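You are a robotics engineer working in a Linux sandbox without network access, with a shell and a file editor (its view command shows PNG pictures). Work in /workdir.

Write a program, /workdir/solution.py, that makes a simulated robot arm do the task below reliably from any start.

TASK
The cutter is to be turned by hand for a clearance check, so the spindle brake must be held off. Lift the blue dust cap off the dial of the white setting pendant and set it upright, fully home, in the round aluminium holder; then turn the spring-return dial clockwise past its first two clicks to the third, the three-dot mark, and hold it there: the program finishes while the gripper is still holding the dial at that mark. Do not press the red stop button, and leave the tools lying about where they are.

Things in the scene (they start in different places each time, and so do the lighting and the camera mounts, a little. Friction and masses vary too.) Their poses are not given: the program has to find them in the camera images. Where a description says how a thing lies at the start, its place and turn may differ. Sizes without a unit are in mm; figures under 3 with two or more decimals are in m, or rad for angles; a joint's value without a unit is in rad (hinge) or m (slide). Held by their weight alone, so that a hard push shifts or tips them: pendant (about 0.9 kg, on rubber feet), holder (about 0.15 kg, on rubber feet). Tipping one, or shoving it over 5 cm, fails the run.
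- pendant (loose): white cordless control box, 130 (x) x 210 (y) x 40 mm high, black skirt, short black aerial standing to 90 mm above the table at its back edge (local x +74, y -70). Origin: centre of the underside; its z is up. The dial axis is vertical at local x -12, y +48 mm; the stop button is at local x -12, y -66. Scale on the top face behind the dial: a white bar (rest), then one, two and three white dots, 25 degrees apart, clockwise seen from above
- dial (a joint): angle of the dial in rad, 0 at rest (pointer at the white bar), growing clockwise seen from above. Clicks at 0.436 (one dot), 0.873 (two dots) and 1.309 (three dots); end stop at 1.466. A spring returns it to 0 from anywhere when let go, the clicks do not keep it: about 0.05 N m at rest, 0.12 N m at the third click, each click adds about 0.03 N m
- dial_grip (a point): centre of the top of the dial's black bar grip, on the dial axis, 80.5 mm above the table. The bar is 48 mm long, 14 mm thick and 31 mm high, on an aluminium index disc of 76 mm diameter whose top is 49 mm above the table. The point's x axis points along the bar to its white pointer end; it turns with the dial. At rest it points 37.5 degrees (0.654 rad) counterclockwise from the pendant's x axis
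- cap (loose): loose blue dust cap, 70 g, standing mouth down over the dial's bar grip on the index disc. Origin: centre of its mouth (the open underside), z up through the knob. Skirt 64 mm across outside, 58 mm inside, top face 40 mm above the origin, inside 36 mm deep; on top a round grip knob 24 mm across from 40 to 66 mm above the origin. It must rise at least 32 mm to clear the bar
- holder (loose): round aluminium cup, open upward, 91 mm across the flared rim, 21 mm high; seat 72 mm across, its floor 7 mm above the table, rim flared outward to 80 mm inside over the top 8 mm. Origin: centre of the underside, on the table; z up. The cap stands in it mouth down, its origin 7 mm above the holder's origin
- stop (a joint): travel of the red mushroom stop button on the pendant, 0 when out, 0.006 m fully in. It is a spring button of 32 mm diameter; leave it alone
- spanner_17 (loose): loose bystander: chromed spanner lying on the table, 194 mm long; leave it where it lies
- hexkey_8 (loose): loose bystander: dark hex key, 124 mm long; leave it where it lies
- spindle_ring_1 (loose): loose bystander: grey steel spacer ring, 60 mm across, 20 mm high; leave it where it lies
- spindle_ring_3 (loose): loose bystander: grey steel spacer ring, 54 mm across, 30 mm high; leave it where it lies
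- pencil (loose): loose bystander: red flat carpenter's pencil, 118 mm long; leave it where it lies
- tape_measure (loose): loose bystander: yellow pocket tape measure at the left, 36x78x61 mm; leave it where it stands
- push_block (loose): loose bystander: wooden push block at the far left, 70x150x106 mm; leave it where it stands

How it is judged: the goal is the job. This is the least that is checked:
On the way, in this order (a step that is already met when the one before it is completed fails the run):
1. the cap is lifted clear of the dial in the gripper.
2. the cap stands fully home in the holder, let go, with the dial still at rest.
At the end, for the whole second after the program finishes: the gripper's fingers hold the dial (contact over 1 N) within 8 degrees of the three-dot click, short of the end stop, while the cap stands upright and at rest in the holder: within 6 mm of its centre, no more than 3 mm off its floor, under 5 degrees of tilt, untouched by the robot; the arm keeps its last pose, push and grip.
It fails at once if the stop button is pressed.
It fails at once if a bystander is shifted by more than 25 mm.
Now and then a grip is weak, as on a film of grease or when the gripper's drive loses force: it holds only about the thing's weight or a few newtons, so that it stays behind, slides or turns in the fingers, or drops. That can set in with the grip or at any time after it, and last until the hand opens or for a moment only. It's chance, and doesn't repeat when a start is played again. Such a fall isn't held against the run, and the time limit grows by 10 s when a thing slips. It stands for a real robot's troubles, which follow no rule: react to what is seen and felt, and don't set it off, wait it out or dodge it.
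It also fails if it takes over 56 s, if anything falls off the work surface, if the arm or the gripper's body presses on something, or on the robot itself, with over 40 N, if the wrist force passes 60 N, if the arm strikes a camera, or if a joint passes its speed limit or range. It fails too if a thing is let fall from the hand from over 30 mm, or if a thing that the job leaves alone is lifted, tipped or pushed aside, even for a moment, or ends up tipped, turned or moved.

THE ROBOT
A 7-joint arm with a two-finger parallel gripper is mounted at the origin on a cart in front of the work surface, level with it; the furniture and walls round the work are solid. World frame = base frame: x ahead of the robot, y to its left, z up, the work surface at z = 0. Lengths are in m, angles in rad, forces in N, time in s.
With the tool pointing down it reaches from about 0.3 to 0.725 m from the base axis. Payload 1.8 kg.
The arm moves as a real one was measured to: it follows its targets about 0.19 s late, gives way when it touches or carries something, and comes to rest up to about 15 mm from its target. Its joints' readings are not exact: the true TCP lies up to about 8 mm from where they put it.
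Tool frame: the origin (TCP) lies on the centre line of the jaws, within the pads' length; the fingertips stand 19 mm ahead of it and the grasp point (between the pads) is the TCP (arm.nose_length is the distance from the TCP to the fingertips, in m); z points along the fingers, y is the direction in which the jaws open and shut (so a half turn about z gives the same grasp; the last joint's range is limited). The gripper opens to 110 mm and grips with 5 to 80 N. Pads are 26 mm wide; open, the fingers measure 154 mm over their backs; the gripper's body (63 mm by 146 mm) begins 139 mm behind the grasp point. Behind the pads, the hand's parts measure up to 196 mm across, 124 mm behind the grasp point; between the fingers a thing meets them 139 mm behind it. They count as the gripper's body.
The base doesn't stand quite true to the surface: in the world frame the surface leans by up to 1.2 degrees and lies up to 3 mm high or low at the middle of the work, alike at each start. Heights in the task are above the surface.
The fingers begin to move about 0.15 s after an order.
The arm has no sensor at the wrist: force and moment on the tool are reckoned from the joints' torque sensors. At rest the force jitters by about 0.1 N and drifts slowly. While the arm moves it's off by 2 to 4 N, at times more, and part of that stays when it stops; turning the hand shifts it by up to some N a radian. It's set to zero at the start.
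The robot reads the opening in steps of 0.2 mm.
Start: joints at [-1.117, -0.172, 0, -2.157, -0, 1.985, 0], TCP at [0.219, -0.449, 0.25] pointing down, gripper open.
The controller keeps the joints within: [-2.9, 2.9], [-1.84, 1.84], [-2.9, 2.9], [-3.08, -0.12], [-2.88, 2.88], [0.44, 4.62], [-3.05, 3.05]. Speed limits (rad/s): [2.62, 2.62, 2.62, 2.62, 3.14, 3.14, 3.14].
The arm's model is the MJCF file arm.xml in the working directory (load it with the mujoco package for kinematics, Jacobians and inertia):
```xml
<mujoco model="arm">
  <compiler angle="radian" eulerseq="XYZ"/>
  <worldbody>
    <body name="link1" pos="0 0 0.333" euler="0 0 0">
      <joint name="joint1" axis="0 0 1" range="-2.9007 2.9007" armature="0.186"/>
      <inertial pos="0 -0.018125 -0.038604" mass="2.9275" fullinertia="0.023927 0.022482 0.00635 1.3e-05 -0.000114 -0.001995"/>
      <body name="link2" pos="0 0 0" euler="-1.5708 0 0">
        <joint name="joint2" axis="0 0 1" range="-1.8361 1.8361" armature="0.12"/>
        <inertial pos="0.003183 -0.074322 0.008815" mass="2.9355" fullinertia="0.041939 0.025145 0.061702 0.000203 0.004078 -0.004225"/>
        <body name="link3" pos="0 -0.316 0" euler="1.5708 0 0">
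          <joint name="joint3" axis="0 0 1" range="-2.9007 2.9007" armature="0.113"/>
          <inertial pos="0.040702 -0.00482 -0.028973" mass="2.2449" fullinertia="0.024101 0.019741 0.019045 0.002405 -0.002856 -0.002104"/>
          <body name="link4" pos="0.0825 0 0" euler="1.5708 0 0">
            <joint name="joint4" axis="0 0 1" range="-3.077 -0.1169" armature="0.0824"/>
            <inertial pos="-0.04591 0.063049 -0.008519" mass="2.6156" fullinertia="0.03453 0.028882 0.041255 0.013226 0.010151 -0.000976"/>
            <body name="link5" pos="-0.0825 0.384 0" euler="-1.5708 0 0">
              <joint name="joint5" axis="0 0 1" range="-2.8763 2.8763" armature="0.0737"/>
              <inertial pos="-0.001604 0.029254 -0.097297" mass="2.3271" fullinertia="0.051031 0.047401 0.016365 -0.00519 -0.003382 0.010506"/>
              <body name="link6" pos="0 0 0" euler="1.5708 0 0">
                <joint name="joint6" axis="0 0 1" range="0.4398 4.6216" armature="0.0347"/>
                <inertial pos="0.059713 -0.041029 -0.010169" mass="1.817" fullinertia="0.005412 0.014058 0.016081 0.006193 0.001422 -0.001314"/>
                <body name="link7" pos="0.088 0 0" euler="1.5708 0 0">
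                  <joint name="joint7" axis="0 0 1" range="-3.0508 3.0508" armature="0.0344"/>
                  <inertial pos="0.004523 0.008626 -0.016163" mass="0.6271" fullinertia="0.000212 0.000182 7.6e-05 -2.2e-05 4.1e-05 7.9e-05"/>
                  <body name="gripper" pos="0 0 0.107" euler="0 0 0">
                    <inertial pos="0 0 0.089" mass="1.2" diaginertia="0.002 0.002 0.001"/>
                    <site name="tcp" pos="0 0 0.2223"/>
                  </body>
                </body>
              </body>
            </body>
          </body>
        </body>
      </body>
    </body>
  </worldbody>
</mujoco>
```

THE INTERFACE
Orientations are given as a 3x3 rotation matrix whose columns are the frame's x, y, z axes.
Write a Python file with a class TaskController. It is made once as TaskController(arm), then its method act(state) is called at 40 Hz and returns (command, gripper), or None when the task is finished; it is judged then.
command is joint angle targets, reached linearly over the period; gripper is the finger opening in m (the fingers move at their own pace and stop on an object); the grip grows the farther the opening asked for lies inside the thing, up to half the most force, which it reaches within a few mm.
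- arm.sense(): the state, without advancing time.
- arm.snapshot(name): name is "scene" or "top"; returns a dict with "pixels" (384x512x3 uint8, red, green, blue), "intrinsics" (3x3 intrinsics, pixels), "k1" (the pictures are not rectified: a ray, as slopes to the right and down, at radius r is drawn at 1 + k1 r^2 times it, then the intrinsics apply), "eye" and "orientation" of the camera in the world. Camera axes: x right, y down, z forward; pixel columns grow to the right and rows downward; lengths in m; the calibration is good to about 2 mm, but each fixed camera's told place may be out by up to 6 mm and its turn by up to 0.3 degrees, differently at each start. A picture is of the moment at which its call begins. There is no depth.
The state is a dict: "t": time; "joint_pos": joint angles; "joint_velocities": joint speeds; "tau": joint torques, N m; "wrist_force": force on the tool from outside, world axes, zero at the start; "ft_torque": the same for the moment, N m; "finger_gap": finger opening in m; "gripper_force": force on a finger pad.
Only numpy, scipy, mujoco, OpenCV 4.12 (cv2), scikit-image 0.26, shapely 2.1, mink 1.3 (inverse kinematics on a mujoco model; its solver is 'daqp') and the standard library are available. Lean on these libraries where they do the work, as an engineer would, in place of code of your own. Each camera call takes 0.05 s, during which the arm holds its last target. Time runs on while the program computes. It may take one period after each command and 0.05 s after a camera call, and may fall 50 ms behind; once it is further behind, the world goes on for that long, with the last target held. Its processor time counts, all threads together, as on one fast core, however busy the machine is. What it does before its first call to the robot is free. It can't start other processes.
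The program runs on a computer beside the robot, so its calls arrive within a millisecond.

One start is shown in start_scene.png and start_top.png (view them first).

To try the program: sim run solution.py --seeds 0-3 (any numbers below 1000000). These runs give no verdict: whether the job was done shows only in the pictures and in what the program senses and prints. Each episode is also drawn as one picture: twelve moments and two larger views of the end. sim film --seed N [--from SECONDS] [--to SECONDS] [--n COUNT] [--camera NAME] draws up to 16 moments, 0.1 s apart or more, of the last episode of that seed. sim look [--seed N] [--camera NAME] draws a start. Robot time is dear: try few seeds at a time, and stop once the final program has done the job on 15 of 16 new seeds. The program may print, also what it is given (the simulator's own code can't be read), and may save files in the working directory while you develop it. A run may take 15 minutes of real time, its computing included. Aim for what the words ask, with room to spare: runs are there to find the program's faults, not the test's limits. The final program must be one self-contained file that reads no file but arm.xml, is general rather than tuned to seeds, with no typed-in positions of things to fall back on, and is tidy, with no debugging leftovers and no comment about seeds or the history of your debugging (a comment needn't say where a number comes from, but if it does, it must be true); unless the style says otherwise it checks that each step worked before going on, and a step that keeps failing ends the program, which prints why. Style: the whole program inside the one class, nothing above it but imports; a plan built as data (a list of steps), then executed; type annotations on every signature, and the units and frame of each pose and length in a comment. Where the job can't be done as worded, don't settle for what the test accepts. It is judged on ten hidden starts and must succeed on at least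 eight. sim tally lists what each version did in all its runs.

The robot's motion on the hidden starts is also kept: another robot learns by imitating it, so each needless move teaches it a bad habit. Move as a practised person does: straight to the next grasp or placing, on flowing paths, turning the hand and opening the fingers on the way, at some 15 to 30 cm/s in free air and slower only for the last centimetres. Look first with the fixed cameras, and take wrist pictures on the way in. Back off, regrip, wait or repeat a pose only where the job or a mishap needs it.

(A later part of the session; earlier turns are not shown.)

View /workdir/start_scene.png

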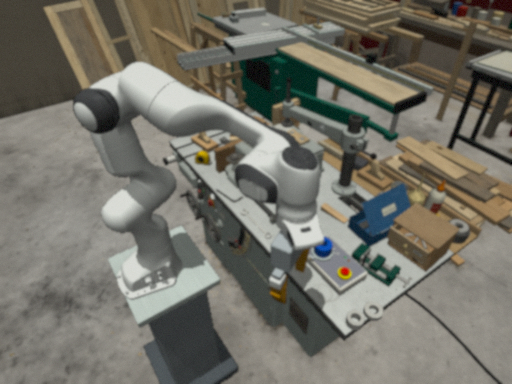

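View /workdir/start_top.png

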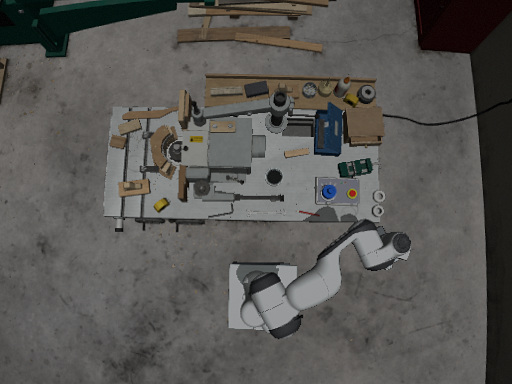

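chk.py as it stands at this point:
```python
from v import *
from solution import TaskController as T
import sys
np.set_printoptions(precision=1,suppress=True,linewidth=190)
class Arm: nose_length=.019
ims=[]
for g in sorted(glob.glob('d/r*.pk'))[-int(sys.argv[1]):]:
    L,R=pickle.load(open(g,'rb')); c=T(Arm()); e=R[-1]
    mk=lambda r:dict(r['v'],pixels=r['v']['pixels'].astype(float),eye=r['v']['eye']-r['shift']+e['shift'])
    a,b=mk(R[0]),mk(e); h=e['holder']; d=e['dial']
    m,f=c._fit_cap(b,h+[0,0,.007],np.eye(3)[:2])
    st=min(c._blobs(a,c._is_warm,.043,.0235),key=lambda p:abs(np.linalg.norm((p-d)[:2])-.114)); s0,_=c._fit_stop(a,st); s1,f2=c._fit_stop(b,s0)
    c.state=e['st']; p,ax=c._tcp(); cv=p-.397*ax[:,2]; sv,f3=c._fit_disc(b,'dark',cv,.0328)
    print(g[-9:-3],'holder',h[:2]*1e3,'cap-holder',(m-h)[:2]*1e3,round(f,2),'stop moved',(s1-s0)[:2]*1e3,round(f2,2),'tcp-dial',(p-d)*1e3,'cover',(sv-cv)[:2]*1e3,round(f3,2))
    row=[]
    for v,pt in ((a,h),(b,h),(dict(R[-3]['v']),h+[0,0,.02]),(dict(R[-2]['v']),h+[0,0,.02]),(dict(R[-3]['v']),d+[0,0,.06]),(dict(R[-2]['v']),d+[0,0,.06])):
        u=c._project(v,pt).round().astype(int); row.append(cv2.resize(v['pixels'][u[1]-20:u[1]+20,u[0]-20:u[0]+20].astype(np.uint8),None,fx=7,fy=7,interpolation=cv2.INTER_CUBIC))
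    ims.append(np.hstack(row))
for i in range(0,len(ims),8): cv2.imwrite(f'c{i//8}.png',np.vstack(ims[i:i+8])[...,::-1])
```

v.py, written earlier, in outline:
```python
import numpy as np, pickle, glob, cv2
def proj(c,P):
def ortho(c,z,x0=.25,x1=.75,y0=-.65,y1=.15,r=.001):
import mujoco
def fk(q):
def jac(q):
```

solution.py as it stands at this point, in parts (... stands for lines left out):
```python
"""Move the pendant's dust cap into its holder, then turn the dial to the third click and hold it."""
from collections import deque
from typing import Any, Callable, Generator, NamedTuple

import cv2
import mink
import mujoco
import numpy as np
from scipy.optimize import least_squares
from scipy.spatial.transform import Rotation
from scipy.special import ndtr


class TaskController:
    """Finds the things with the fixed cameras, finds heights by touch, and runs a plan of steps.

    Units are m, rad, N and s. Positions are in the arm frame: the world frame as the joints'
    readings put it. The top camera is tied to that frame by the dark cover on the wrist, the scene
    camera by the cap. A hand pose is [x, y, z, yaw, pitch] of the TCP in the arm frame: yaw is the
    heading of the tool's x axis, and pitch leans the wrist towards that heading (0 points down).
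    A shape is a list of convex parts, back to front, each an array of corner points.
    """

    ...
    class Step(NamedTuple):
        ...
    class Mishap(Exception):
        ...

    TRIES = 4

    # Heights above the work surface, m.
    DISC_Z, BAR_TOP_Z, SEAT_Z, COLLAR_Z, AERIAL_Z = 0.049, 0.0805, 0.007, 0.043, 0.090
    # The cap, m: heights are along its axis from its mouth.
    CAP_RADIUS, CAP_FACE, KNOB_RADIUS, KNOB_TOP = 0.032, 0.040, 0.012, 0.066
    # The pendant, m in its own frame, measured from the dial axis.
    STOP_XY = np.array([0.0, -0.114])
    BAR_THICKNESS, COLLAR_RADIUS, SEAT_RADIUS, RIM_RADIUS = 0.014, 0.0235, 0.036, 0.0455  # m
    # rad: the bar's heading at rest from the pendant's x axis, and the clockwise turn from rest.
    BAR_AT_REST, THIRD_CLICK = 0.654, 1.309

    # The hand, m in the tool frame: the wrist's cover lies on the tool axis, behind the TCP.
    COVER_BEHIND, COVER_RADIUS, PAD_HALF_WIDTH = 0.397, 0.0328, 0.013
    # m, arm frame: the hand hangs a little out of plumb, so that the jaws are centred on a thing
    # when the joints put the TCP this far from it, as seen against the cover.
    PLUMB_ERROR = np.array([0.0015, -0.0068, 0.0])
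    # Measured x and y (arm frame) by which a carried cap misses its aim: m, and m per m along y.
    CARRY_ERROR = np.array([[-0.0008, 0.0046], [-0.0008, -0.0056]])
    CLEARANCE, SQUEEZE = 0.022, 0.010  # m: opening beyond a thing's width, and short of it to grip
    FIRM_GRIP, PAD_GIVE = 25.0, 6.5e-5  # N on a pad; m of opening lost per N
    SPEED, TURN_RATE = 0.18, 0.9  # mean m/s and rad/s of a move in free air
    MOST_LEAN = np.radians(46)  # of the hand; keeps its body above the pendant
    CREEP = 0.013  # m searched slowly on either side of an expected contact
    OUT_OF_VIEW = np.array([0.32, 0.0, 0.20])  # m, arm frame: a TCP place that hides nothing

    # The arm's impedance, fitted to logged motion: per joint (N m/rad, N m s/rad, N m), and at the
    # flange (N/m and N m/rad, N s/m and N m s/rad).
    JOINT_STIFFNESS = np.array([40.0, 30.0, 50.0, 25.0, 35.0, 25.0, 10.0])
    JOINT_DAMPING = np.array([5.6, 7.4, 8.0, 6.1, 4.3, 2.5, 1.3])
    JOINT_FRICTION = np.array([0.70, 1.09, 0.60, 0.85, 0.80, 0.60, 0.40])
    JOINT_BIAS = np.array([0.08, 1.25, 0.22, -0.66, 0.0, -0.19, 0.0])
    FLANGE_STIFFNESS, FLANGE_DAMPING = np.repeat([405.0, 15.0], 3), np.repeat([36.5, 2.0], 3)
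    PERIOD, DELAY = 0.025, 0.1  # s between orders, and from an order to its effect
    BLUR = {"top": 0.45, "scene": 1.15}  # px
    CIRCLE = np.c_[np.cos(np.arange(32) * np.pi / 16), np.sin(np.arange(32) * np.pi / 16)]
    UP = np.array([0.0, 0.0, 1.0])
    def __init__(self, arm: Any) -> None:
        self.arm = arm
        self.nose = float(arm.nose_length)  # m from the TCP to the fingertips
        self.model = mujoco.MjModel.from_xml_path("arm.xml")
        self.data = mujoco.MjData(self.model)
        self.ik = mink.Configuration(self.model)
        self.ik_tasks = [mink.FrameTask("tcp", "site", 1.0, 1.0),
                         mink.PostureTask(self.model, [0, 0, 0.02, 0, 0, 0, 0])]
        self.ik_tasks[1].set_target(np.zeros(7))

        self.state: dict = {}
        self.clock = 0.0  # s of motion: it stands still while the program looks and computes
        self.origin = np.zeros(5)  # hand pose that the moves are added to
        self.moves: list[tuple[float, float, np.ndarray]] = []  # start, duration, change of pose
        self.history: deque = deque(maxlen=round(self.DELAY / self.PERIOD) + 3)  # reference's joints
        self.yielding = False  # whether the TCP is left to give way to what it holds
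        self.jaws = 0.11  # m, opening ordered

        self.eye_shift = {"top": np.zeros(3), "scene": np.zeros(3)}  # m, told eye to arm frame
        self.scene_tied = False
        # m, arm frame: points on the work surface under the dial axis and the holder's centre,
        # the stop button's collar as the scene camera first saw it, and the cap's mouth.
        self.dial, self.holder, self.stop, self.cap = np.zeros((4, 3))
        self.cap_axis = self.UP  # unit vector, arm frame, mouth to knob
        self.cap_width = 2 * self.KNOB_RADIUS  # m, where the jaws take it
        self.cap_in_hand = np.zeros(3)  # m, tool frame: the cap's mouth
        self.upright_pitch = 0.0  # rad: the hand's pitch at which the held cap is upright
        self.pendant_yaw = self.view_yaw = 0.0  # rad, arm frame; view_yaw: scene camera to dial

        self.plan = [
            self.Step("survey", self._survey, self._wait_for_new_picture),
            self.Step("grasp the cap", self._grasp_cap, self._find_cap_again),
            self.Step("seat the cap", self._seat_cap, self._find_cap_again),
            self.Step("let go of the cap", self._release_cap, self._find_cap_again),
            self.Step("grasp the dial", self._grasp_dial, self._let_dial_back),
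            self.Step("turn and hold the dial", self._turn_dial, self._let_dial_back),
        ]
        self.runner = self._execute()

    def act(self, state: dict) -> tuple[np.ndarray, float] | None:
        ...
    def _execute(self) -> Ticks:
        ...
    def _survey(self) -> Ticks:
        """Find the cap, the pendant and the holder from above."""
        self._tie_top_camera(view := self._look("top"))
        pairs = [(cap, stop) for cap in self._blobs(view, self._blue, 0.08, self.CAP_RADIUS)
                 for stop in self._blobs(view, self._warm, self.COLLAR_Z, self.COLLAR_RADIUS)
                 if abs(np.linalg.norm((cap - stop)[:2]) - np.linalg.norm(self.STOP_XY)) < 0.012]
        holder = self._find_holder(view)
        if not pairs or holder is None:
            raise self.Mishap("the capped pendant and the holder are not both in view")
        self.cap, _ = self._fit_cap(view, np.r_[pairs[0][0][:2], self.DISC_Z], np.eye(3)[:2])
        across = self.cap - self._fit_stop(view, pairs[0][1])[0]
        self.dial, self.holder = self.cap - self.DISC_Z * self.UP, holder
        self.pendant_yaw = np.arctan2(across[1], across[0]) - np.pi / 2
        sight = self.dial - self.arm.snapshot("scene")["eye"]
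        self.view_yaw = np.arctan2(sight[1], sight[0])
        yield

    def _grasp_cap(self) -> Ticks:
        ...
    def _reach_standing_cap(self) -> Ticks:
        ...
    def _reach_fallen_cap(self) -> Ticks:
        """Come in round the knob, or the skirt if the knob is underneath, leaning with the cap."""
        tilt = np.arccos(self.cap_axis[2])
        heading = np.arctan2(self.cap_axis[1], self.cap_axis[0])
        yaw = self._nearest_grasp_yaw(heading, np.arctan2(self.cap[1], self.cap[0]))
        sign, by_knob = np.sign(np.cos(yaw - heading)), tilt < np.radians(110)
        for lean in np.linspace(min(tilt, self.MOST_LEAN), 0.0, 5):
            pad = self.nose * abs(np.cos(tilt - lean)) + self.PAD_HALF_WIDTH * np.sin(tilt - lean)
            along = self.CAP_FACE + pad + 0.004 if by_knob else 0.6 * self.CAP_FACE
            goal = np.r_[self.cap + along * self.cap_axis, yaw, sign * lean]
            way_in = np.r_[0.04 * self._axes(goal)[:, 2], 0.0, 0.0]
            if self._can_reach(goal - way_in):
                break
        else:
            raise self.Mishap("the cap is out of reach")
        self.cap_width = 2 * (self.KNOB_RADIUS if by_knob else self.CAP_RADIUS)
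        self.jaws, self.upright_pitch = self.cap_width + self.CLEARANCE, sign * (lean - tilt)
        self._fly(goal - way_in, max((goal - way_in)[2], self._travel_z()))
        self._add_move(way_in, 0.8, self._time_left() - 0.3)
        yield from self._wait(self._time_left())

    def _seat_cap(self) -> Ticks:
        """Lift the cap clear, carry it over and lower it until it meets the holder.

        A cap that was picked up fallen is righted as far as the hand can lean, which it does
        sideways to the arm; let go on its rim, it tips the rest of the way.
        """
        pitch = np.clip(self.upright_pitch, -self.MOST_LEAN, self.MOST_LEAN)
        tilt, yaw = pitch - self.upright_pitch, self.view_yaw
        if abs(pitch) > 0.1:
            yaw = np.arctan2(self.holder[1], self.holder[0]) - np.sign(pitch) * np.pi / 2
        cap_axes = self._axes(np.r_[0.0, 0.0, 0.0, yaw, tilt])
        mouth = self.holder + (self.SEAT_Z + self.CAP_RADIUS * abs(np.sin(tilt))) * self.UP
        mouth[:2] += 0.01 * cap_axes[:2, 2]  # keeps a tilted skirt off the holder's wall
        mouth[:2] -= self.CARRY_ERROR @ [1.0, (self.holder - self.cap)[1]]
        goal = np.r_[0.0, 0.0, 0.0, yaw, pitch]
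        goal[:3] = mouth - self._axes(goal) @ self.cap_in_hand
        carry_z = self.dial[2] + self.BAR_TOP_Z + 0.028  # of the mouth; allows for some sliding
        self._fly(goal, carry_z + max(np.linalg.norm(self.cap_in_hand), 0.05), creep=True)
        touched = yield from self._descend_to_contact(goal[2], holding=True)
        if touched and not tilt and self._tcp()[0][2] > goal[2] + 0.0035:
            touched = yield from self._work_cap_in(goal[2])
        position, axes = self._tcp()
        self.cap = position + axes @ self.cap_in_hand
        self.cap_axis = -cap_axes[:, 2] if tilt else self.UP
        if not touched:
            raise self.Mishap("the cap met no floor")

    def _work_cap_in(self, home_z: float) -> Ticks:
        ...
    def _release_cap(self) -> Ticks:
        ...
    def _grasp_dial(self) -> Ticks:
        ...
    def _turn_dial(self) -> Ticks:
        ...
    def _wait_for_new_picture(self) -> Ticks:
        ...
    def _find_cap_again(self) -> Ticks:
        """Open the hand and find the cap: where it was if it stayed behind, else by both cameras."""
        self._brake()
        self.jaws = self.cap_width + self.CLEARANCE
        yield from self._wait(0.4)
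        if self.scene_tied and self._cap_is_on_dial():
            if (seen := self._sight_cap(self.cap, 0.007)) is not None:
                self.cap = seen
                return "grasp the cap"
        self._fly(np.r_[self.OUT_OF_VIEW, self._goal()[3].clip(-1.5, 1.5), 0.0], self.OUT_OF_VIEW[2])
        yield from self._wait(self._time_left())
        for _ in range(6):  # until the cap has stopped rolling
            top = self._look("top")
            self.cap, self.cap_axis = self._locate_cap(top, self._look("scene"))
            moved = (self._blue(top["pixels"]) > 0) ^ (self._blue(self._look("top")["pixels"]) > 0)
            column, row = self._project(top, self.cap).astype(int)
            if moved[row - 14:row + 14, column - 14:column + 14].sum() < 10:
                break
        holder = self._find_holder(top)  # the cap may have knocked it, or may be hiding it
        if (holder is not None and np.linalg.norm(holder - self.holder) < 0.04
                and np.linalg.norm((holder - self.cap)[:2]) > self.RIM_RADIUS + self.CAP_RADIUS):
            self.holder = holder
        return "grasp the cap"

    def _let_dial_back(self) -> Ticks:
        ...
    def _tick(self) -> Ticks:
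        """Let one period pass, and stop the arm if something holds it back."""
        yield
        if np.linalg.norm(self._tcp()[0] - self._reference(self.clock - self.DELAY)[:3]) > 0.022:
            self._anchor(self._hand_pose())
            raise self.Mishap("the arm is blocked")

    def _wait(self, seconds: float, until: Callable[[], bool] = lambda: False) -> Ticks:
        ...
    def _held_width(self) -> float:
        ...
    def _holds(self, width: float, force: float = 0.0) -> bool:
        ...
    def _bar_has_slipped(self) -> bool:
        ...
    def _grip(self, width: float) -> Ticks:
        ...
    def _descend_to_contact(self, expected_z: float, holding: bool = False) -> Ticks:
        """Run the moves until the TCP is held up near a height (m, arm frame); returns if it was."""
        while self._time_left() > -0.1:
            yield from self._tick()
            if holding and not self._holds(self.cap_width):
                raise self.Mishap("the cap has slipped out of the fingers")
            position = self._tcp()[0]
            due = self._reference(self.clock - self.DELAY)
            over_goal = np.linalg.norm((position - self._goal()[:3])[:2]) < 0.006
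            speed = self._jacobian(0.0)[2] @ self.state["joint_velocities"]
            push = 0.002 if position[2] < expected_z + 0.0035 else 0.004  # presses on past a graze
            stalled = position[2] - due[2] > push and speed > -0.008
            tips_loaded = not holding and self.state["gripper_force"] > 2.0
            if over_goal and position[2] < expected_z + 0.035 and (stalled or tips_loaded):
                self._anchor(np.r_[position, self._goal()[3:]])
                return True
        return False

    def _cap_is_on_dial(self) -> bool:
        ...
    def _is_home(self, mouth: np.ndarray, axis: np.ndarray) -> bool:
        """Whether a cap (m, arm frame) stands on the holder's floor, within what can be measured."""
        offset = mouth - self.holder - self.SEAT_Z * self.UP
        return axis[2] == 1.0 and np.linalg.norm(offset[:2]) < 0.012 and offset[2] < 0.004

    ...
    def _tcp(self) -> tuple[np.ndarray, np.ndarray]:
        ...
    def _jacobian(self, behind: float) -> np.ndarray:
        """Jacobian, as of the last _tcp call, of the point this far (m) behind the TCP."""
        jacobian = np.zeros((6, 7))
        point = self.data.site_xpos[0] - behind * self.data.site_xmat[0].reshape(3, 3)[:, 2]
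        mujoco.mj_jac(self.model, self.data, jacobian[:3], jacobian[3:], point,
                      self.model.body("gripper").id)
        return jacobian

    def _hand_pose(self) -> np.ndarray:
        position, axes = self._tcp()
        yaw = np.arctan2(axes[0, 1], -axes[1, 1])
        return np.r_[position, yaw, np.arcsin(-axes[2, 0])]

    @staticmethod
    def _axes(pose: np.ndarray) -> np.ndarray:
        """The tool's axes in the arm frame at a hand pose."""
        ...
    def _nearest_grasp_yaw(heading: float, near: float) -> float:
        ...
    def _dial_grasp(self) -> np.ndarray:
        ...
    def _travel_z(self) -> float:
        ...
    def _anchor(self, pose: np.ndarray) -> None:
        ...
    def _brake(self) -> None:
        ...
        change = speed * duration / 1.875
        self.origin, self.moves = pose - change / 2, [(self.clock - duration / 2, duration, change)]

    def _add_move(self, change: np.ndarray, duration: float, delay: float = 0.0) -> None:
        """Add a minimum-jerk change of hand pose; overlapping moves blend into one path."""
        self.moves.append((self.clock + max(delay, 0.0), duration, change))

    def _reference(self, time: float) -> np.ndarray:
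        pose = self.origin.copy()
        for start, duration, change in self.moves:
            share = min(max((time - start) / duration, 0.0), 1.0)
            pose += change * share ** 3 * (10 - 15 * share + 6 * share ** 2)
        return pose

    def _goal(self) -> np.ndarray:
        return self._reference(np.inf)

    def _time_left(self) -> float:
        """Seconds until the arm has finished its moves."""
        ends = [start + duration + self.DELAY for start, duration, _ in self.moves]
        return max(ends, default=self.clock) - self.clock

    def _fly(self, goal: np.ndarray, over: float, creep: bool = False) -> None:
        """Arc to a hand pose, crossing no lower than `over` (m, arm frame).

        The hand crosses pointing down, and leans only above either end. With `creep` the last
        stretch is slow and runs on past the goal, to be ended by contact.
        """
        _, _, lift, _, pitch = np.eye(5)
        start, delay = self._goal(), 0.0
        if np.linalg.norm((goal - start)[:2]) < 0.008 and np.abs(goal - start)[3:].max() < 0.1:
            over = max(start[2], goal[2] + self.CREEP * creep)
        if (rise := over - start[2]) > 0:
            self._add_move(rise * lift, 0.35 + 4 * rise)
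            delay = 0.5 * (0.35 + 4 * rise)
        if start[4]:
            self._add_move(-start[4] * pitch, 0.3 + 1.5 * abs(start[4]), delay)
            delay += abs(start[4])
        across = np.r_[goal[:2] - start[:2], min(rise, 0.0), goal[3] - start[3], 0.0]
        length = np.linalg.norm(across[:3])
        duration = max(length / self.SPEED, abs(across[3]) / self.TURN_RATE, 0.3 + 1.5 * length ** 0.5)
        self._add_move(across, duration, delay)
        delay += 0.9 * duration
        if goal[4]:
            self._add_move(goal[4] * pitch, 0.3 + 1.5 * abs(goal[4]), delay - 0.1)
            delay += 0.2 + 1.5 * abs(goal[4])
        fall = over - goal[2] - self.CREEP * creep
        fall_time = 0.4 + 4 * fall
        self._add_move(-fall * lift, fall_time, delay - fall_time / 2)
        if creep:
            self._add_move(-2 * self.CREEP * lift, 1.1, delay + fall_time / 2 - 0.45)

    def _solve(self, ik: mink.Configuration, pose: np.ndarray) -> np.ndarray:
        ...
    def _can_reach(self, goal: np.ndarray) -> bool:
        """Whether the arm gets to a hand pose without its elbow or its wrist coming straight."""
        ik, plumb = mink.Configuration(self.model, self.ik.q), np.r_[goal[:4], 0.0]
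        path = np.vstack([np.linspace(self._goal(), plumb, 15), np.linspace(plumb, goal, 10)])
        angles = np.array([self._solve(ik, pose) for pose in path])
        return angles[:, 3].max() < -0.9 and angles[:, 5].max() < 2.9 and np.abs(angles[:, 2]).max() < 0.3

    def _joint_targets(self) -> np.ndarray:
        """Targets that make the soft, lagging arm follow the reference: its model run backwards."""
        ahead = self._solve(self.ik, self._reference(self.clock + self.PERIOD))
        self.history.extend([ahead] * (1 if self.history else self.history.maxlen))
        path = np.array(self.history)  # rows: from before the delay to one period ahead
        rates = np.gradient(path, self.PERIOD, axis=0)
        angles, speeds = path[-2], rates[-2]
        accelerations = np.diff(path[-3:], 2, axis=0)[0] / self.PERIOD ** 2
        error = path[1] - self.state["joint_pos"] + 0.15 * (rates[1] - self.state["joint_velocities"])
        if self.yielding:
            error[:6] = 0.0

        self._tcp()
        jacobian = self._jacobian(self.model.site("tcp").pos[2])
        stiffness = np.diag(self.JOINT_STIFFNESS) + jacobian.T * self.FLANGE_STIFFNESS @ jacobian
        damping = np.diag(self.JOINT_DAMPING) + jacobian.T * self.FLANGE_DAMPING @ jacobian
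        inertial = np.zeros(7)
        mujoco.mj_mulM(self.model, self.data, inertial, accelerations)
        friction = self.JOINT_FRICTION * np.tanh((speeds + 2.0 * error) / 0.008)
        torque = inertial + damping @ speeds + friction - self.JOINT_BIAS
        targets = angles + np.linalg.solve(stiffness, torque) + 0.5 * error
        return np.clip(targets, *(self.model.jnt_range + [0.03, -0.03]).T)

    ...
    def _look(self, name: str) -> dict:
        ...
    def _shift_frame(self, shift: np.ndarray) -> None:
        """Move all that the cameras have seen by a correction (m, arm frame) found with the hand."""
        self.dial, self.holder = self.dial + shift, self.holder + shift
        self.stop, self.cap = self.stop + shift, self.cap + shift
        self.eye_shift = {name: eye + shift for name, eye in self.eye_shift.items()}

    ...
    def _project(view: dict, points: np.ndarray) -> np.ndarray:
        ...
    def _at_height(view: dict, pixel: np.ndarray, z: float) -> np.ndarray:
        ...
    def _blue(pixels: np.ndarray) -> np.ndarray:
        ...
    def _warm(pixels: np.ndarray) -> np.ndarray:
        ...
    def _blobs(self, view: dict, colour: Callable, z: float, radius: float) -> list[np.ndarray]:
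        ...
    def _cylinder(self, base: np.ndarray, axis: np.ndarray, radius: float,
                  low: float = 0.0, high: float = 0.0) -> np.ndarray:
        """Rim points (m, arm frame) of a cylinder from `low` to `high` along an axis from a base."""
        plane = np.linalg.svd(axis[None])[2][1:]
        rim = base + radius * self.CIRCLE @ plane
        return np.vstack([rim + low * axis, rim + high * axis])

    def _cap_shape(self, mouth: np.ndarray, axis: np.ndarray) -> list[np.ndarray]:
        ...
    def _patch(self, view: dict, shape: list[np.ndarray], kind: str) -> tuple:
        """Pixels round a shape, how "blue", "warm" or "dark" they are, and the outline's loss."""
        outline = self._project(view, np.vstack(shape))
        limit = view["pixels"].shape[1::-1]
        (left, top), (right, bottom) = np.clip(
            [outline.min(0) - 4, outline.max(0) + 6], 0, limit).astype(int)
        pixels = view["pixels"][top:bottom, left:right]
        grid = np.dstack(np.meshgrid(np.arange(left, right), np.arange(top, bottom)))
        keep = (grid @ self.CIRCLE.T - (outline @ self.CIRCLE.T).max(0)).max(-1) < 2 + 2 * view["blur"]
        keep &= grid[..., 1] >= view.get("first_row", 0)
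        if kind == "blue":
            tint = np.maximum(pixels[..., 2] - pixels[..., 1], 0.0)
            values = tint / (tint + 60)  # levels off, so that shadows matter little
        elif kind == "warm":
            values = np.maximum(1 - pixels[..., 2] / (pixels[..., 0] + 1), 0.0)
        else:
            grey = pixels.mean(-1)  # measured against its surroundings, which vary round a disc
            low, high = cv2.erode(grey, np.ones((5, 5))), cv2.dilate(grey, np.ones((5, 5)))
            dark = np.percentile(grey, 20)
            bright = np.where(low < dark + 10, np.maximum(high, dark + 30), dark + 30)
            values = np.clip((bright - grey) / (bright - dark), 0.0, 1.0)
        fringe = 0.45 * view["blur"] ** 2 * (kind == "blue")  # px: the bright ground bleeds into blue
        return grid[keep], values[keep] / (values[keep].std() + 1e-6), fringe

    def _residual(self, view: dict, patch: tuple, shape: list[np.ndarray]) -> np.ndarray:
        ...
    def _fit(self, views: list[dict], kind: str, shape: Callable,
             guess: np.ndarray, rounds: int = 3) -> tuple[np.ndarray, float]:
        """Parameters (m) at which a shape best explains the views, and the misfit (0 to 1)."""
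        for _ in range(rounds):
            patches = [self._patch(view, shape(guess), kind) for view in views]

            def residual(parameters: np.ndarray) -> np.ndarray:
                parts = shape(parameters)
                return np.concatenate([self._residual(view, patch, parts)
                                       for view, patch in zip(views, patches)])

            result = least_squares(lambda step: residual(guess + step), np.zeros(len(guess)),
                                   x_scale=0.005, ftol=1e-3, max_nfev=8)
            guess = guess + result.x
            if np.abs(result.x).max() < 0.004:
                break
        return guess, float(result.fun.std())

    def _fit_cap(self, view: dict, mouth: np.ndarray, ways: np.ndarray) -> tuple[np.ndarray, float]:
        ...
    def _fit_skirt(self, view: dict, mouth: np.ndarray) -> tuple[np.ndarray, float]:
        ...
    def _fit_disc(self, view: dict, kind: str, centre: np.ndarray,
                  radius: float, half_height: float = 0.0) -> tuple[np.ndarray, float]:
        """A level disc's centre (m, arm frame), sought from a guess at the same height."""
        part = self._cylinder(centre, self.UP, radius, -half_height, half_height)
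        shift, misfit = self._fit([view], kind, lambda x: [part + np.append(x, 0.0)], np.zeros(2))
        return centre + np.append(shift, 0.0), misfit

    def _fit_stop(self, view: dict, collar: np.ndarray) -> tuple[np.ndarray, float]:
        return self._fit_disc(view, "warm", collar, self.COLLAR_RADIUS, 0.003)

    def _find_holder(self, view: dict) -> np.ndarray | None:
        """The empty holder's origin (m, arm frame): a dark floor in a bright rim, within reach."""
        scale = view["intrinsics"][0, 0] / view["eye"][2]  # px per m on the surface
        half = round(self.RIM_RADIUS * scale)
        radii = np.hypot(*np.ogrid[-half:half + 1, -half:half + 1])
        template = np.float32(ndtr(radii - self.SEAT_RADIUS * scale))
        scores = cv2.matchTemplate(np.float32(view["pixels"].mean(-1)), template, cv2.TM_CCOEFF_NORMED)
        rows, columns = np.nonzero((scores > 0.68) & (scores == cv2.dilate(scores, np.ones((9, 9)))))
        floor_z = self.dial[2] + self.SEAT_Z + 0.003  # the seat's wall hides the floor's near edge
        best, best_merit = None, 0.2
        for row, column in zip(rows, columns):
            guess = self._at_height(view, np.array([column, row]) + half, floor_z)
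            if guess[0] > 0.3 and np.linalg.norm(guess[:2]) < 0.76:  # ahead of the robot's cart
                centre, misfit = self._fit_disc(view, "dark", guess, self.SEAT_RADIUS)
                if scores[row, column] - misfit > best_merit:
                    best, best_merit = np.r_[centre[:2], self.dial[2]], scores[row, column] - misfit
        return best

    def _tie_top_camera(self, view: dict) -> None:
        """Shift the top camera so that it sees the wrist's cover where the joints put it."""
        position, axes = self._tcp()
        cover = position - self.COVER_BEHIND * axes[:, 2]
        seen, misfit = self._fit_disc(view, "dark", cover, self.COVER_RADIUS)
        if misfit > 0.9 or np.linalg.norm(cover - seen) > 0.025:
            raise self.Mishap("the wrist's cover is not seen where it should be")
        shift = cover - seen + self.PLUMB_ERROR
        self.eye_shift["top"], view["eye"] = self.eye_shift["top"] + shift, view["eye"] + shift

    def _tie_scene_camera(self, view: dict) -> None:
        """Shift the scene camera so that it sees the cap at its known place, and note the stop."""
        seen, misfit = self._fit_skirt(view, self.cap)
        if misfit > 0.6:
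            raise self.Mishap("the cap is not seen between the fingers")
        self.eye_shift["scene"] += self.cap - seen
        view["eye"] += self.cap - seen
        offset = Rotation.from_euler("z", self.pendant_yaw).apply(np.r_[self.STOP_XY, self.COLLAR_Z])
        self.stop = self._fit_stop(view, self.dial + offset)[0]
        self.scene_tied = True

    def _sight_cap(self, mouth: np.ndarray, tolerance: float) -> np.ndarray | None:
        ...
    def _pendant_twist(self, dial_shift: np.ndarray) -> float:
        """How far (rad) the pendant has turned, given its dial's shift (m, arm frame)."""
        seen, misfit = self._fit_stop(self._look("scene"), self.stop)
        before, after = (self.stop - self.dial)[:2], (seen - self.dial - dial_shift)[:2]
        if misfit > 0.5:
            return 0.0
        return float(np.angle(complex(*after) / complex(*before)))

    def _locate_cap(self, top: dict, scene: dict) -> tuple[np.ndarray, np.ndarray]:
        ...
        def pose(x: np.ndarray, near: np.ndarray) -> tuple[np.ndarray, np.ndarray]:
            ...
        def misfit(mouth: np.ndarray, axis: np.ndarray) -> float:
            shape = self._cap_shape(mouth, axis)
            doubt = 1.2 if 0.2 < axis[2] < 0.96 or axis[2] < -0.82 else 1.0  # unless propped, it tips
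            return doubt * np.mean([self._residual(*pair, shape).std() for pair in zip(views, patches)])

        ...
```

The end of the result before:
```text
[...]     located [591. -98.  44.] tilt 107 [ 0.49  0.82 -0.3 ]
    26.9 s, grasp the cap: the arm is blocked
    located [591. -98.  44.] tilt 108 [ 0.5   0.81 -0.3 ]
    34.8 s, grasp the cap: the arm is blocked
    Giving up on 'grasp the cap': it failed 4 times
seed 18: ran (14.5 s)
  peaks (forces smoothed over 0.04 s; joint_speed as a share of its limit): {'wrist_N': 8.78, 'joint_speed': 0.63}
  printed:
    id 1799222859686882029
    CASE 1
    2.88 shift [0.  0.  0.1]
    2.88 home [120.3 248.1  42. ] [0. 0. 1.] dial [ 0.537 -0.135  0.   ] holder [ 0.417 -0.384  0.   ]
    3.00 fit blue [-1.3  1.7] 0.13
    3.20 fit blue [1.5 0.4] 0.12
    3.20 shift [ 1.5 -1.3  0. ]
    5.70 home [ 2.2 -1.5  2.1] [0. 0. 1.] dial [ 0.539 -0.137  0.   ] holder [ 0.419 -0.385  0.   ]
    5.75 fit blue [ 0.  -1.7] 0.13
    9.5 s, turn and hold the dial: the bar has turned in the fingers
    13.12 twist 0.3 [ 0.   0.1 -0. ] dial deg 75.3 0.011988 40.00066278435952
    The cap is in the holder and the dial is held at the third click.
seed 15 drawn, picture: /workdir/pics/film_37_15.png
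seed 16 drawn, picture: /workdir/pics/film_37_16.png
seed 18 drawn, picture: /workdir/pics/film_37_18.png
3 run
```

```bash
cd /workdir; export OMP_NUM_THREADS=1; python - <<'E'
s=open('solution.py').read()
def rep(a,b,n=1):
    global s
    assert s.count(a)==n,(a,s.count(a))
    s=s.replace(a,b)
s=s[s.index("from collections"):]
rep('''    """Finds the things with the fixed cameras, finds heights by touch, and runs a plan of steps.

''','''    """Moves the pendant's dust cap into its holder, then holds the dial at the third click.

    The things are found with the fixed cameras, and heights by touch.
''')
rep('''    # The pendant, m in its own frame, measured from the dial axis.
    STOP_XY = np.array([0.0, -0.114])
    BAR_THICKNESS, COLLAR_RADIUS, SEAT_RADIUS, RIM_RADIUS = 0.014, 0.0235, 0.036, 0.0455  # m
''','''    SEAT_RADIUS, RIM_RADIUS = 0.036, 0.0455  # m, the holder
    BAR_THICKNESS, COLLAR_RADIUS = 0.014, 0.0235  # m, the dial's bar and the stop's yellow collar
    STOP_XY = np.array([0.0, -0.114])  # m from the dial axis, in the pendant's frame
''')
rep('''    # m, arm frame: the hand hangs a little out of plumb, so that the jaws are centred on a thing
    # when the joints put the TCP this far from it, as seen against the cover.
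    PLUMB_ERROR =''','''    # The arm's repeatable errors, as measured, in the arm frame. The jaws are centred on a thing
    # when the TCP is JAW_OFFSET (m) from where the top camera, tied to the cover, sees it.
    JAW_OFFSET =''')
rep("self.PLUMB_ERROR","self.JAW_OFFSET")
rep("    # Measured x and y (arm frame) by which a carried cap misses its aim: m, and m per m along y.","    # A carried cap misses its aim in x and y (rows) by so many m, plus m per m carried along y.")
rep("# The arm's impedance, fitted to logged motion: per joint (N m/rad, N m s/rad, N m), and at the\n    # flange","# The arm's approximate impedance: per joint (N m/rad, N m s/rad, N m, N m), and at the\n    # flange")
rep("        self.history: deque = deque(maxlen=round(self.DELAY / self.PERIOD) + 3)  # reference's joints","        self.history = deque(maxlen=round(self.DELAY / self.PERIOD) + 3)  # reference joint angles")
rep("        self.pendant_yaw = self.view_yaw","        self.pickup_lean = self.MOST_LEAN  # rad allowed when reaching for a fallen cap\n        self.pendant_yaw = self.view_yaw")
rep("        for lean in np.linspace(min(tilt, self.MOST_LEAN), 0.0, 5):","        enough = max(np.radians(25), tilt - self.MOST_LEAN - np.radians(25))  # to get it righted\n        for lean in np.linspace(min(tilt, enough, self.pickup_lean), 0.0, 4):")
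rep("""        if np.linalg.norm(self._tcp()[0] - self._reference(self.clock - self.DELAY)[:3]) > 0.022:
            self._anchor(self._hand_pose())
""","""        if np.linalg.norm(self._tcp()[0] - self._reference(self.clock - self.DELAY)[:3]) > 0.014:
            self._anchor(self._hand_pose())
            self.pickup_lean = abs(self._goal()[4]) / 2
""")
rep('self.arm.snapshot("scene")["eye"]','self._look("scene")["eye"]')
rep("guess = guess + result.x\n","guess = guess + result.x.clip(-0.015, 0.015)  # the patch shows no farther than this\n")
rep("Open the hand and find the cap: where it was if it stayed behind, else by both cameras.","Open the hand and find the cap: on the dial if it stayed behind, else wherever it is.")
rep('''        self._fly(np.r_[self.OUT_OF_VIEW, self._goal()[3].clip(-1.5, 1.5), 0.0], self.OUT_OF_VIEW[2])''','''        yaw = np.clip(self._goal()[3], -1.5, 1.5)
        self._fly(np.r_[self.OUT_OF_VIEW, yaw, 0.0], self.OUT_OF_VIEW[2])''')
rep("Run the moves until the TCP is held up near a height (m, arm frame); returns if it was.","Move on until the TCP is held up near a height (m, arm frame); returns if it was.")
rep("Whether a cap (m, arm frame) stands on the holder's floor, within what can be measured.","Whether a cap (m, arm frame) stands on the holder's floor, as near as can be told.")
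rep("abs(across[3]) / self.TURN_RATE, 0.3 +","abs(across[3]) / self.TURN_RATE,\n                       0.3 +")
rep("        return angles[:, 3].max() < -0.9 and angles[:, 5].max() < 2.9 and np.abs(angles[:, 2]).max() < 0.3","        swivel, elbow, wrist = np.abs(angles[:, 2]).max(), angles[:, 3].max(), angles[:, 5].max()\n        return swivel < 0.3 and elbow < -0.9 and wrist < 2.9")
rep('''        error = path[1] - self.state["joint_pos"] + 0.15 * (rates[1] - self.state["joint_velocities"])''','''        error = path[1] - self.state["joint_pos"]
        error += 0.15 * (rates[1] - self.state["joint_velocities"])  # looking ahead damps it''')
rep("Move all that the cameras have seen by a correction (m, arm frame) found with the hand.","Move all that the cameras have seen by a correction (m, arm frame) from the hand.")
rep("Rim points (m, arm frame) of a cylinder from `low` to `high` along an axis from a base.","Rim points (m, arm frame) of a cylinder, `low` to `high` along an axis from a base.")
rep('''        keep = (grid @ self.CIRCLE.T - (outline @ self.CIRCLE.T).max(0)).max(-1) < 2 + 2 * view["blur"]
        keep &= grid[..., 1] >= view.get("first_row", 0)''','''        outside = (grid @ self.CIRCLE.T - (outline @ self.CIRCLE.T).max(0)).max(-1)  # px
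        keep = (outside < 2 + 2 * view["blur"]) & (grid[..., 1] >= view.get("first_row", 0))''')
rep("# px: the bright ground bleeds into blue","# px: bright ground bleeds into blue")
rep('''        scores = cv2.matchTemplate(np.float32(view["pixels"].mean(-1)), template, cv2.TM_CCOEFF_NORMED)
        rows, columns = np.nonzero((scores > 0.68) & (scores == cv2.dilate(scores, np.ones((9, 9)))))''','''        grey = np.float32(view["pixels"].mean(-1))
        scores = cv2.matchTemplate(grey, template, cv2.TM_CCOEFF_NORMED)
        peaks = (scores > 0.68) & (scores == cv2.dilate(scores, np.ones((9, 9))))''')
rep("for row, column in zip(rows, columns):","for row, column in np.argwhere(peaks):")
rep('''        offset = Rotation.from_euler("z", self.pendant_yaw).apply(np.r_[self.STOP_XY, self.COLLAR_Z])
        self.stop = self._fit_stop(view, self.dial + offset)[0]''','''        turn = Rotation.from_euler("z", self.pendant_yaw)
        self.stop, _ = self._fit_stop(view, self.dial + turn.apply([*self.STOP_XY, self.COLLAR_Z]))''')
rep('''            doubt = 1.2 if 0.2 < axis[2] < 0.96 or axis[2] < -0.82 else 1.0  # unless propped, it tips
            return doubt * np.mean([self._residual(*pair, shape).std() for pair in zip(views, patches)])''','''            unsteady = 0.2 < axis[2] < 0.96 or axis[2] < -0.82  # such a cap tips unless propped
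            spreads = [self._residual(*pair, shape).std() for pair in zip(views, patches)]
            return np.mean(spreads) * (1.2 if unsteady else 1.0)''')
rep("How far (rad) the pendant has turned, given its dial's shift (m, arm frame).","The pendant's turn (rad; 0 if unseen), given its dial's shift (m, arm frame).")
rep('''    def _hand_pose(self) -> np.ndarray:
''','''    def _hand_pose(self) -> np.ndarray:
        """The hand pose (m and rad, arm frame) that the joints read."""
''')
rep('''    def _reference(self, time: float) -> np.ndarray:
''','''    def _reference(self, time: float) -> np.ndarray:
        """The hand pose (m and rad, arm frame) that the moves ask for at a time on the clock."""
''')
rep('''    def _goal(self) -> np.ndarray:
''','''    def _goal(self) -> np.ndarray:
        """The hand pose (m and rad, arm frame) at which the moves end."""
''')
rep('''collar: np.ndarray) -> tuple[np.ndarray, float]:
''','''collar: np.ndarray) -> tuple[np.ndarray, float]:
        """The centre (m, arm frame) of the stop button's collar, sought from a guess."""
''')
open('solution.py','w').write(s)
E
awk 'length>100{print FNR" "length}' solution.py; python mk.py; sim run dev.py --seeds 19-22 | grep -v "dark\|fit warm\|drawn"; python chk.py 4
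```

```text
seed 19: ran (10.67 s)
  peaks (forces smoothed over 0.04 s; joint_speed as a share of its limit): {'wrist_N': 8.64, 'joint_speed': 0.54}
  printed:
    id 1799222972253973120
    2.77 shift [-0.  -0.  -0.7]
    2.77 home [ 98.1 228.   42. ] [0. 0. 1.] dial [ 0.534 -0.168 -0.001] holder [ 0.436 -0.396 -0.001]
    2.90 fit blue [10.3 -2.9] 0.13
    3.10 fit blue [ 1.1 -0.2] 0.13
    3.10 shift [ 1.2 -1.1  0. ]
    5.47 home [ 1.6 -0.4  2.1] [0. 0. 1.] dial [ 0.535 -0.169 -0.001] holder [ 0.437 -0.397 -0.001]
    5.53 fit blue [ 0.8 -1.2] 0.13
    9.30 twist -0.2 [-0.3 -0.9  0. ] dial deg 74.7 0.011988 39.99309807055738
    The cap is in the holder and the dial is held at the third click.
seed 20: ran (11.2 s)
  peaks (forces smoothed over 0.04 s; joint_speed as a share of its limit): {'wrist_N': 8.9, 'joint_speed': 0.54}
  printed:
    id 1799222972274181309
    3.02 shift [0.  0.  0.4]
    3.02 home [ 95.8 257.8  42. ] [0. 0. 1.] dial [ 0.555 -0.108  0.   ] holder [ 0.459 -0.365  0.   ]
    3.15 fit blue [0.2 3.5] 0.12
    3.35 fit blue [-0.5  0.3] 0.14
    3.35 shift [ 0.1 -0.1  0. ]
    5.85 home [ 1.6 -0.4  1.9] [0. 0. 1.] dial [ 0.555 -0.108  0.   ] holder [ 0.459 -0.365  0.   ]
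    5.90 fit blue [1.7 1.7] 0.16
    9.82 twist 0.4 [ 0.2  2.3 -0. ] dial deg 75.1 0.011988 39.99170219187306
    The cap is in the holder and the dial is held at the third click.
seed 21: ran (11.25 s, 0.05 s of it while the program computed)
  peaks (forces smoothed over 0.04 s; joint_speed as a share of its limit): {'wrist_N': 9.44, 'joint_speed': 0.54}
  printed:
    id 1799222972279644458
    3.00 shift [-0.  -0.  -0.5]
    3.00 home [112.4 259.9  42. ] [0. 0. 1.] dial [ 0.562 -0.143 -0.   ] holder [ 0.45  -0.403 -0.   ]
    3.12 fit blue [ 5.6 10.9] 0.12
    3.33 fit blue [-1.3  0.7] 0.13
    3.33 shift [-0.7  0.6 -0. ]
    5.88 home [ 1.5 -0.6  2.3] [0. 0. 1.] dial [ 0.562 -0.143 -0.   ] holder [ 0.449 -0.403 -0.   ]
    5.92 fit blue [ 2.2 -4.3] 0.15
    9.88 twist -0.2 [-1.4 -4.  -0.1] dial deg 74.8 0.011988 39.97785848350759
    The cap is in the holder and the dial is held at the third click.
seed 22: ran (11.47 s, 0.05 s of it while the program computed)
  peaks (forces smoothed over 0.04 s; joint_speed as a share of its limit): {'wrist_N': 8.49, 'joint_speed': 0.54}
  printed:
    id 1799222972253568540
    3.25 shift [0.  0.  0.5]
    3.25 home [146.5 228.3  42. ] [0. 0. 1.] dial [ 0.565 -0.068  0.001] holder [ 0.419 -0.296  0.001]
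    3.38 fit blue [10.9 -6.4] 0.14
    3.58 fit blue [-2.2 -0.1] 0.12
    3.58 shift [-1.3  1.2 -0. ]
    6.15 home [ 2.  -0.7 -2.2] [0. 0. 1.] dial [ 0.564 -0.067  0.001] holder [ 0.418 -0.295  0.001]
    6.20 fit blue [-0.2  2.2] 0.11
    10.10 twist -0.2 [-0.1 -1.1 -0. ] dial deg 74.7 0.011988 39.98419889655679
    The cap is in the holder and the dial is held at the third click.
4 run
Traceback (most recent call last):
  File "/workdir/chk.py", line 12, in <module>
    st=min(c._blobs(a,c._is_warm,.043,.0235),key=lambda p:abs(np.linalg.norm((p-d)[:2])-.114)); s0,_=c._fit_stop(a,st); s1,f2=c._fit_stop(b,s0)
                      ^^^^^^^^^^
AttributeError: 'TaskController' object has no attribute '_is_warm'
```

```bash
cd /workdir; export OMP_NUM_THREADS=1; sed -i 's/_is_warm/_warm/; s/R\[-3\]/R[-3]/' chk.py; python chk.py 4; cat > f2.py <<'E'
from v import *
np.set_printoptions(precision=2,suppress=True,linewidth=190)
for g in ('568540','973120'):
    L,R=pickle.load(open(glob.glob(f'd/r*{g}.pk')[0],'rb')); j=np.array([l['g'] for l in L]); i=np.where((j[1:]>.04)&(j[:-1]<.02))[0][0]; k=np.where(j<.02)[0][0]
    for l in L[k-1:k+16:2]+L[k+16:i-12:12]+L[i-12:i+2]: print('%.2f'%l['t'],l['pose'][:3]*1e3,(l['pose']-l['ref'])[:3]*1e3,l['wrist_force'],round(l['finger_gap']*1e3,1),round(l['gripper_force'],1))
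    print()
E
python f2.py
```

```text
568540 holder [ 417.6 -294.9] cap-holder [ 3.2 -0.4] 0.09 stop moved [ 0.2 -0.2] 0.16 tcp-dial [-0.1 -1.  75.2] cover [ 2.2 -5.8] 0.55
973120 holder [ 437.2 -397.3] cap-holder [-0.   1.3] 0.12 stop moved [-0.4 -1.1] 0.15 tcp-dial [-0.  -0.7 75.3] cover [ 1.1 -7.6] 0.64
181309 holder [ 459.2 -365.4] cap-holder [1.9 1.8] 0.27 stop moved [ 0.5 -1.2] 0.16 tcp-dial [ 0.   2.6 75.2] cover [ 1.5 -5.5] 0.5
644458 holder [ 449.3 -402.5] cap-holder [-1.3  2.3] 0.15 stop moved [-0.1  0.4] 0.14 tcp-dial [-1.1 -4.7 75.3] cover [ 2.6 -4.4] 0.64
3.23 [565.53 -68.26 109.61] [ 0.11 -0.46 -0.26] [1.67 0.53 0.56] 46.0 0.0
3.27 [565.75 -68.28 108.01] [ 0.19 -0.02 -0.5 ] [-0.55  0.42 13.59] 46.0 7.2
3.38 [566.15 -68.33 109.39] [ 0.6  -0.07  0.88] [1.94 0.7  0.84] 46.0 0.2
3.42 [565.79 -68.29 110.28] [ 0.24 -0.03  1.74] [1.17 0.31 0.13] 43.1 0.0
3.48 [565.5  -68.25 111.08] [-0.05  0.01  2.02] [1.19 0.42 0.45] 29.1 0.0
3.58 [565.45 -68.25 111.32] [-0.07  0.01 -0.16] [2.27 0.4  2.14] 20.9 40.0
3.62 [565.44 -68.24 111.3 ] [-0.08  0.01 -0.17] [1.76 0.25 1.95] 20.9 40.0
3.67 [565.47 -68.24 111.34] [-0.05  0.01 -0.13] [2.   0.24 1.7 ] 20.9 40.0
3.73 [565.57 -68.25 111.9 ] [ 0.05 -0.    0.11] [ 2.39  0.38 -1.23] 20.9 40.0
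3.75 [565.52 -68.25 112.67] [0.01 0.   0.18] [ 2.11  0.3  -1.2 ] 20.9 40.0
4.05 [565.43 -68.62 154.86] [ 0.13 -0.04 -0.97] [2.7  1.85 1.19] 20.9 40.0
4.35 [549.14 -94.08 170.51] [-0.66 -1.39 -0.47] [3.09 0.48 0.16] 20.9 40.0
4.65 [ 504.29 -164.61  169.85] [-0.79 -2.38 -1.12] [1.29 1.14 0.32] 20.9 40.0
4.95 [ 452.23 -244.79  170.01] [-0.72 -1.51 -0.96] [ 1.23 -0.69  0.06] 20.9 40.0
5.25 [ 422.85 -290.25  139.81] [-0.13 -0.39 -2.05] [ 1.57 -1.23  0.41] 20.9 40.0
5.55 [ 419.28 -295.69   83.01] [-0.03 -0.12 -0.86] [ 2.38 -0.   -1.73] 20.9 40.0
5.58 [ 419.23 -295.65   80.44] [-0.08 -0.09 -0.79] [ 2.42 -0.65 -1.71] 20.9 40.0
5.60 [ 419.18 -295.62   78.3 ] [-0.14 -0.05 -0.75] [ 2.16 -0.84 -0.51] 20.9 40.0
5.62 [ 419.12 -295.58   76.56] [-0.19 -0.01 -0.74] [2.44 0.27 0.51] 20.9 40.0
5.65 [ 419.08 -295.55   75.13] [-0.24  0.02 -0.77] [ 2.81  0.03 -0.08] 20.9 40.0
5.67 [ 419.04 -295.52   73.9 ] [-0.28  0.05 -0.84] [ 2.29 -0.62  0.29] 20.9 40.0
5.70 [ 419.02 -295.51   72.76] [-0.3   0.06 -0.94] [ 2.2  -1.02  0.84] 20.9 40.0
5.72 [ 419.01 -295.5    71.66] [-0.3   0.07 -0.99] [ 2.54 -0.66  0.18] 20.9 40.0
5.75 [ 418.95 -295.46   70.53] [-0.36  0.11 -1.04] [ 2.61 -0.41  0.4 ] 20.9 40.0
5.78 [ 418.9  -295.42   69.4 ] [-0.41  0.15 -1.06] [ 2.31 -0.46  0.2 ] 20.9 40.0
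5.80 [ 418.87 -295.4    68.29] [-0.44  0.17 -1.07] [ 2.4  -0.64 -0.93] 20.9 40.0
5.83 [ 418.92 -295.43   67.24] [-0.4   0.13 -1.01] [ 1.69 -0.64  8.64] 20.9 40.0
5.85 [ 419.35 -295.74   67.12] [ 0.04 -0.17 -0.04] [0.37 0.17 9.85] 20.9 40.1
5.88 [ 419.43 -295.79   67.25] [ 0.11 -0.23  1.17] [ 0.6  -0.18  4.71] 20.9 40.1
5.90 [ 419.45 -295.81   67.25] [0. 0. 0.] [ 0.82 -0.14  5.59] 20.9 40.1

2.75 [ 534.19 -168.54  108.18] [ 0.09 -0.34 -0.29] [-0.58 -0.42 -0.82] 46.0 0.7
2.80 [ 534.77 -168.69  107.2 ] [ 0.45 -0.1  -0.1 ] [-1.98  0.35  8.98] 46.0 5.8
2.90 [ 535.11 -168.76  108.18] [ 0.79 -0.17  0.88] [-1.67 -0.94  1.17] 46.0 1.0
2.95 [ 534.64 -168.61  109.01] [ 0.32 -0.02  1.68] [-0.74 -0.57 -0.  ] 43.1 0.0
3.00 [ 534.35 -168.52  109.82] [0.03 0.07 1.97] [-0.88 -0.15 -0.  ] 29.1 0.0
3.10 [ 534.39 -168.53  110.09] [-0.11  0.04 -0.18] [ 0.14 -0.4  -0.82] 20.9 40.0
3.15 [ 534.34 -168.51  109.97] [-0.15  0.05 -0.3 ] [-0.15 -0.07  0.17] 20.9 40.0
3.20 [ 534.41 -168.53  110.05] [-0.09  0.03 -0.22] [ 0.03 -0.13 -0.61] 20.9 40.0
3.25 [ 534.5  -168.57  110.63] [ 0.01 -0.    0.04] [-0.43  0.47 -3.1 ] 20.9 40.0
3.27 [ 534.48 -168.55  111.44] [-0.02  0.01  0.15] [-0.09  1.17 -3.96] 20.9 40.0
3.58 [ 534.49 -169.11  153.96] [ 0.17 -0.12 -0.67] [ 0.36  1.99 -1.09] 20.9 40.0
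3.88 [ 521.45 -200.43  169.53] [-0.34 -1.35 -0.24] [ 0.08  2.39 -2.16] 20.9 40.0
4.17 [ 488.   -282.12  169.04] [ 0.1  -1.63 -0.73] [-0.58  0.81 -0.44] 20.9 40.0
4.47 [ 453.47 -364.54  165.64] [ 0.22 -0.82 -1.56] [-1.6  -0.76 -0.88] 20.9 40.0
4.78 [ 439.58 -397.28  115.18] [ 0.18 -0.29 -1.4 ] [-1.3  -0.   -2.17] 20.9 40.0
4.90 [ 439.23 -397.87   90.75] [ 0.13 -0.15 -1.  ] [ 0.32  0.46 -2.34] 20.9 40.0
4.92 [ 439.2  -397.84   86.96] [ 0.1  -0.12 -0.91] [-0.63 -0.31 -2.12] 20.9 40.0
4.95 [ 439.16 -397.82   83.62] [ 0.07 -0.09 -0.83] [-0.74  0.26 -2.69] 20.9 40.0
4.97 [ 439.12 -397.78   80.77] [ 0.03 -0.05 -0.76] [-0.18  0.8  -3.19] 20.9 40.0
5.00 [ 439.07 -397.74   78.37] [-0.02 -0.01 -0.71] [-0.67  0.95 -2.85] 20.9 40.0
5.03 [ 438.98 -397.65   76.42] [-0.12  0.07 -0.67] [-2.25  1.09 -1.42] 20.9 40.0
5.05 [ 438.71 -397.41   74.83] [-0.38  0.31 -0.66] [-0.81  0.88 -1.81] 20.9 40.0
5.08 [ 438.5  -397.22   73.56] [-0.59  0.5  -0.64] [-0.61  0.88 -2.59] 20.9 40.0
5.10 [ 438.42 -397.15   72.46] [-0.67  0.58 -0.65] [-0.17  0.91 -2.11] 20.9 40.0
5.12 [ 438.47 -397.2    71.41] [-0.62  0.53 -0.66] [-0.1   0.32 -0.53] 20.9 40.0
5.15 [ 438.59 -397.3    70.56] [-0.51  0.42 -0.45] [-3.4   1.37  7.33] 20.9 40.0
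5.17 [ 438.77 -397.56   70.28] [-0.33  0.16  0.36] [-2.15  1.41  8.04] 20.9 40.0
5.20 [ 438.87 -397.68   70.31] [-0.23  0.04  1.5 ] [-2.81  2.3   7.62] 20.9 40.0
5.22 [ 438.89 -397.71   70.38] [0. 0. 0.] [-3.28  2.64  8.15] 20.9 40.0
```

```bash
cd /workdir; sed -i 's/goal\[2\] + 0.0035/goal[2] + 0.004/; s/expected_z + 0.0035/expected_z + 0.004/; s/offset\[2\] < 0.004$/offset[2] < 0.0045/' solution.py; grep -n "0.0045\|+ 0.004" solution.py; head -12 solution.py; sim run solution.py --seeds 200-207
```

```text
198:        if rise[2] > self.CREEP + 0.004:
215:            along = self.CAP_FACE + pad + 0.004 if by_knob else 0.6 * self.CAP_FACE
247:        if touched and not tilt and self._tcp()[0][2] > goal[2] + 0.004:
405:            push = 0.002 if position[2] < expected_z + 0.004 else 0.004  # presses on past a graze
420:        return axis[2] == 1.0 and np.linalg.norm(offset[:2]) < 0.012 and offset[2] < 0.0045
from collections import deque
from typing import Any, Callable, Generator, NamedTuple

import cv2
import mink
import mujoco
import numpy as np
from scipy.optimize import least_squares
from scipy.spatial.transform import Rotation
from scipy.special import ndtr


seed 200: ran (9.97 s)
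  peaks (forces smoothed over 0.04 s; joint_speed as a share of its limit): {'wrist_N': 8.72, 'joint_speed': 0.54}
  printed:
    The cap is in the holder and the dial is held at the third click.
seed 201: ran (11.12 s)
  peaks (forces smoothed over 0.04 s; joint_speed as a share of its limit): {'wrist_N': 8.27, 'joint_speed': 0.54}
  printed:
    The cap is in the holder and the dial is held at the third click.
seed 202: ran (10.47 s)
  peaks (forces smoothed over 0.04 s; joint_speed as a share of its limit): {'wrist_N': 9.39, 'joint_speed': 0.54}
  printed:
    The cap is in the holder and the dial is held at the third click.
seed 203: ran (13.22 s)
  peaks (forces smoothed over 0.04 s; joint_speed as a share of its limit): {'wrist_N': 9.27, 'joint_speed': 0.54}
  printed:
    3.9 s, seat the cap: the cap has slipped out of the fingers
    The cap is in the holder and the dial is held at the third click.
seed 204: ran (11.12 s)
  peaks (forces smoothed over 0.04 s; joint_speed as a share of its limit): {'wrist_N': 8.61, 'joint_speed': 0.54}
  printed:
    The cap is in the holder and the dial is held at the third click.
seed 205: ran (11.7 s)
  peaks (forces smoothed over 0.04 s; joint_speed as a share of its limit): {'wrist_N': 8.99, 'joint_speed': 0.54}
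  printed:
    The cap is in the holder and the dial is held at the third click.
seed 206: ran (11.0 s)
  peaks (forces smoothed over 0.04 s; joint_speed as a share of its limit): {'wrist_N': 9.85, 'joint_speed': 0.54}
  printed:
    The cap is in the holder and the dial is held at the third click.
seed 207: ran (21.56 s, 1.18 s of it while the program computed)
  peaks (forces smoothed over 0.04 s; joint_speed as a share of its limit): {'wrist_N': 8.35, 'joint_speed': 0.54}
  printed:
    8.1 s, let go of the cap: the cap did not come to stand on the holder's floor
    The cap is in the holder and the dial is held at the third click.
seed 200 drawn, picture: /workdir/pics/film_49_200.png
seed 201 drawn, picture: /workdir/pics/film_49_201.png
seed 202 drawn, picture: /workdir/pics/film_49_202.png
seed 203 drawn, picture: /workdir/pics/film_49_203.png
seed 204 drawn, picture: /workdir/pics/film_49_204.png
seed 205 drawn, picture: /workdir/pics/film_49_205.png
seed 206 drawn, picture: /workdir/pics/film_49_206.png
seed 207 drawn, picture: /workdir/pics/film_49_207.png
8 run
```

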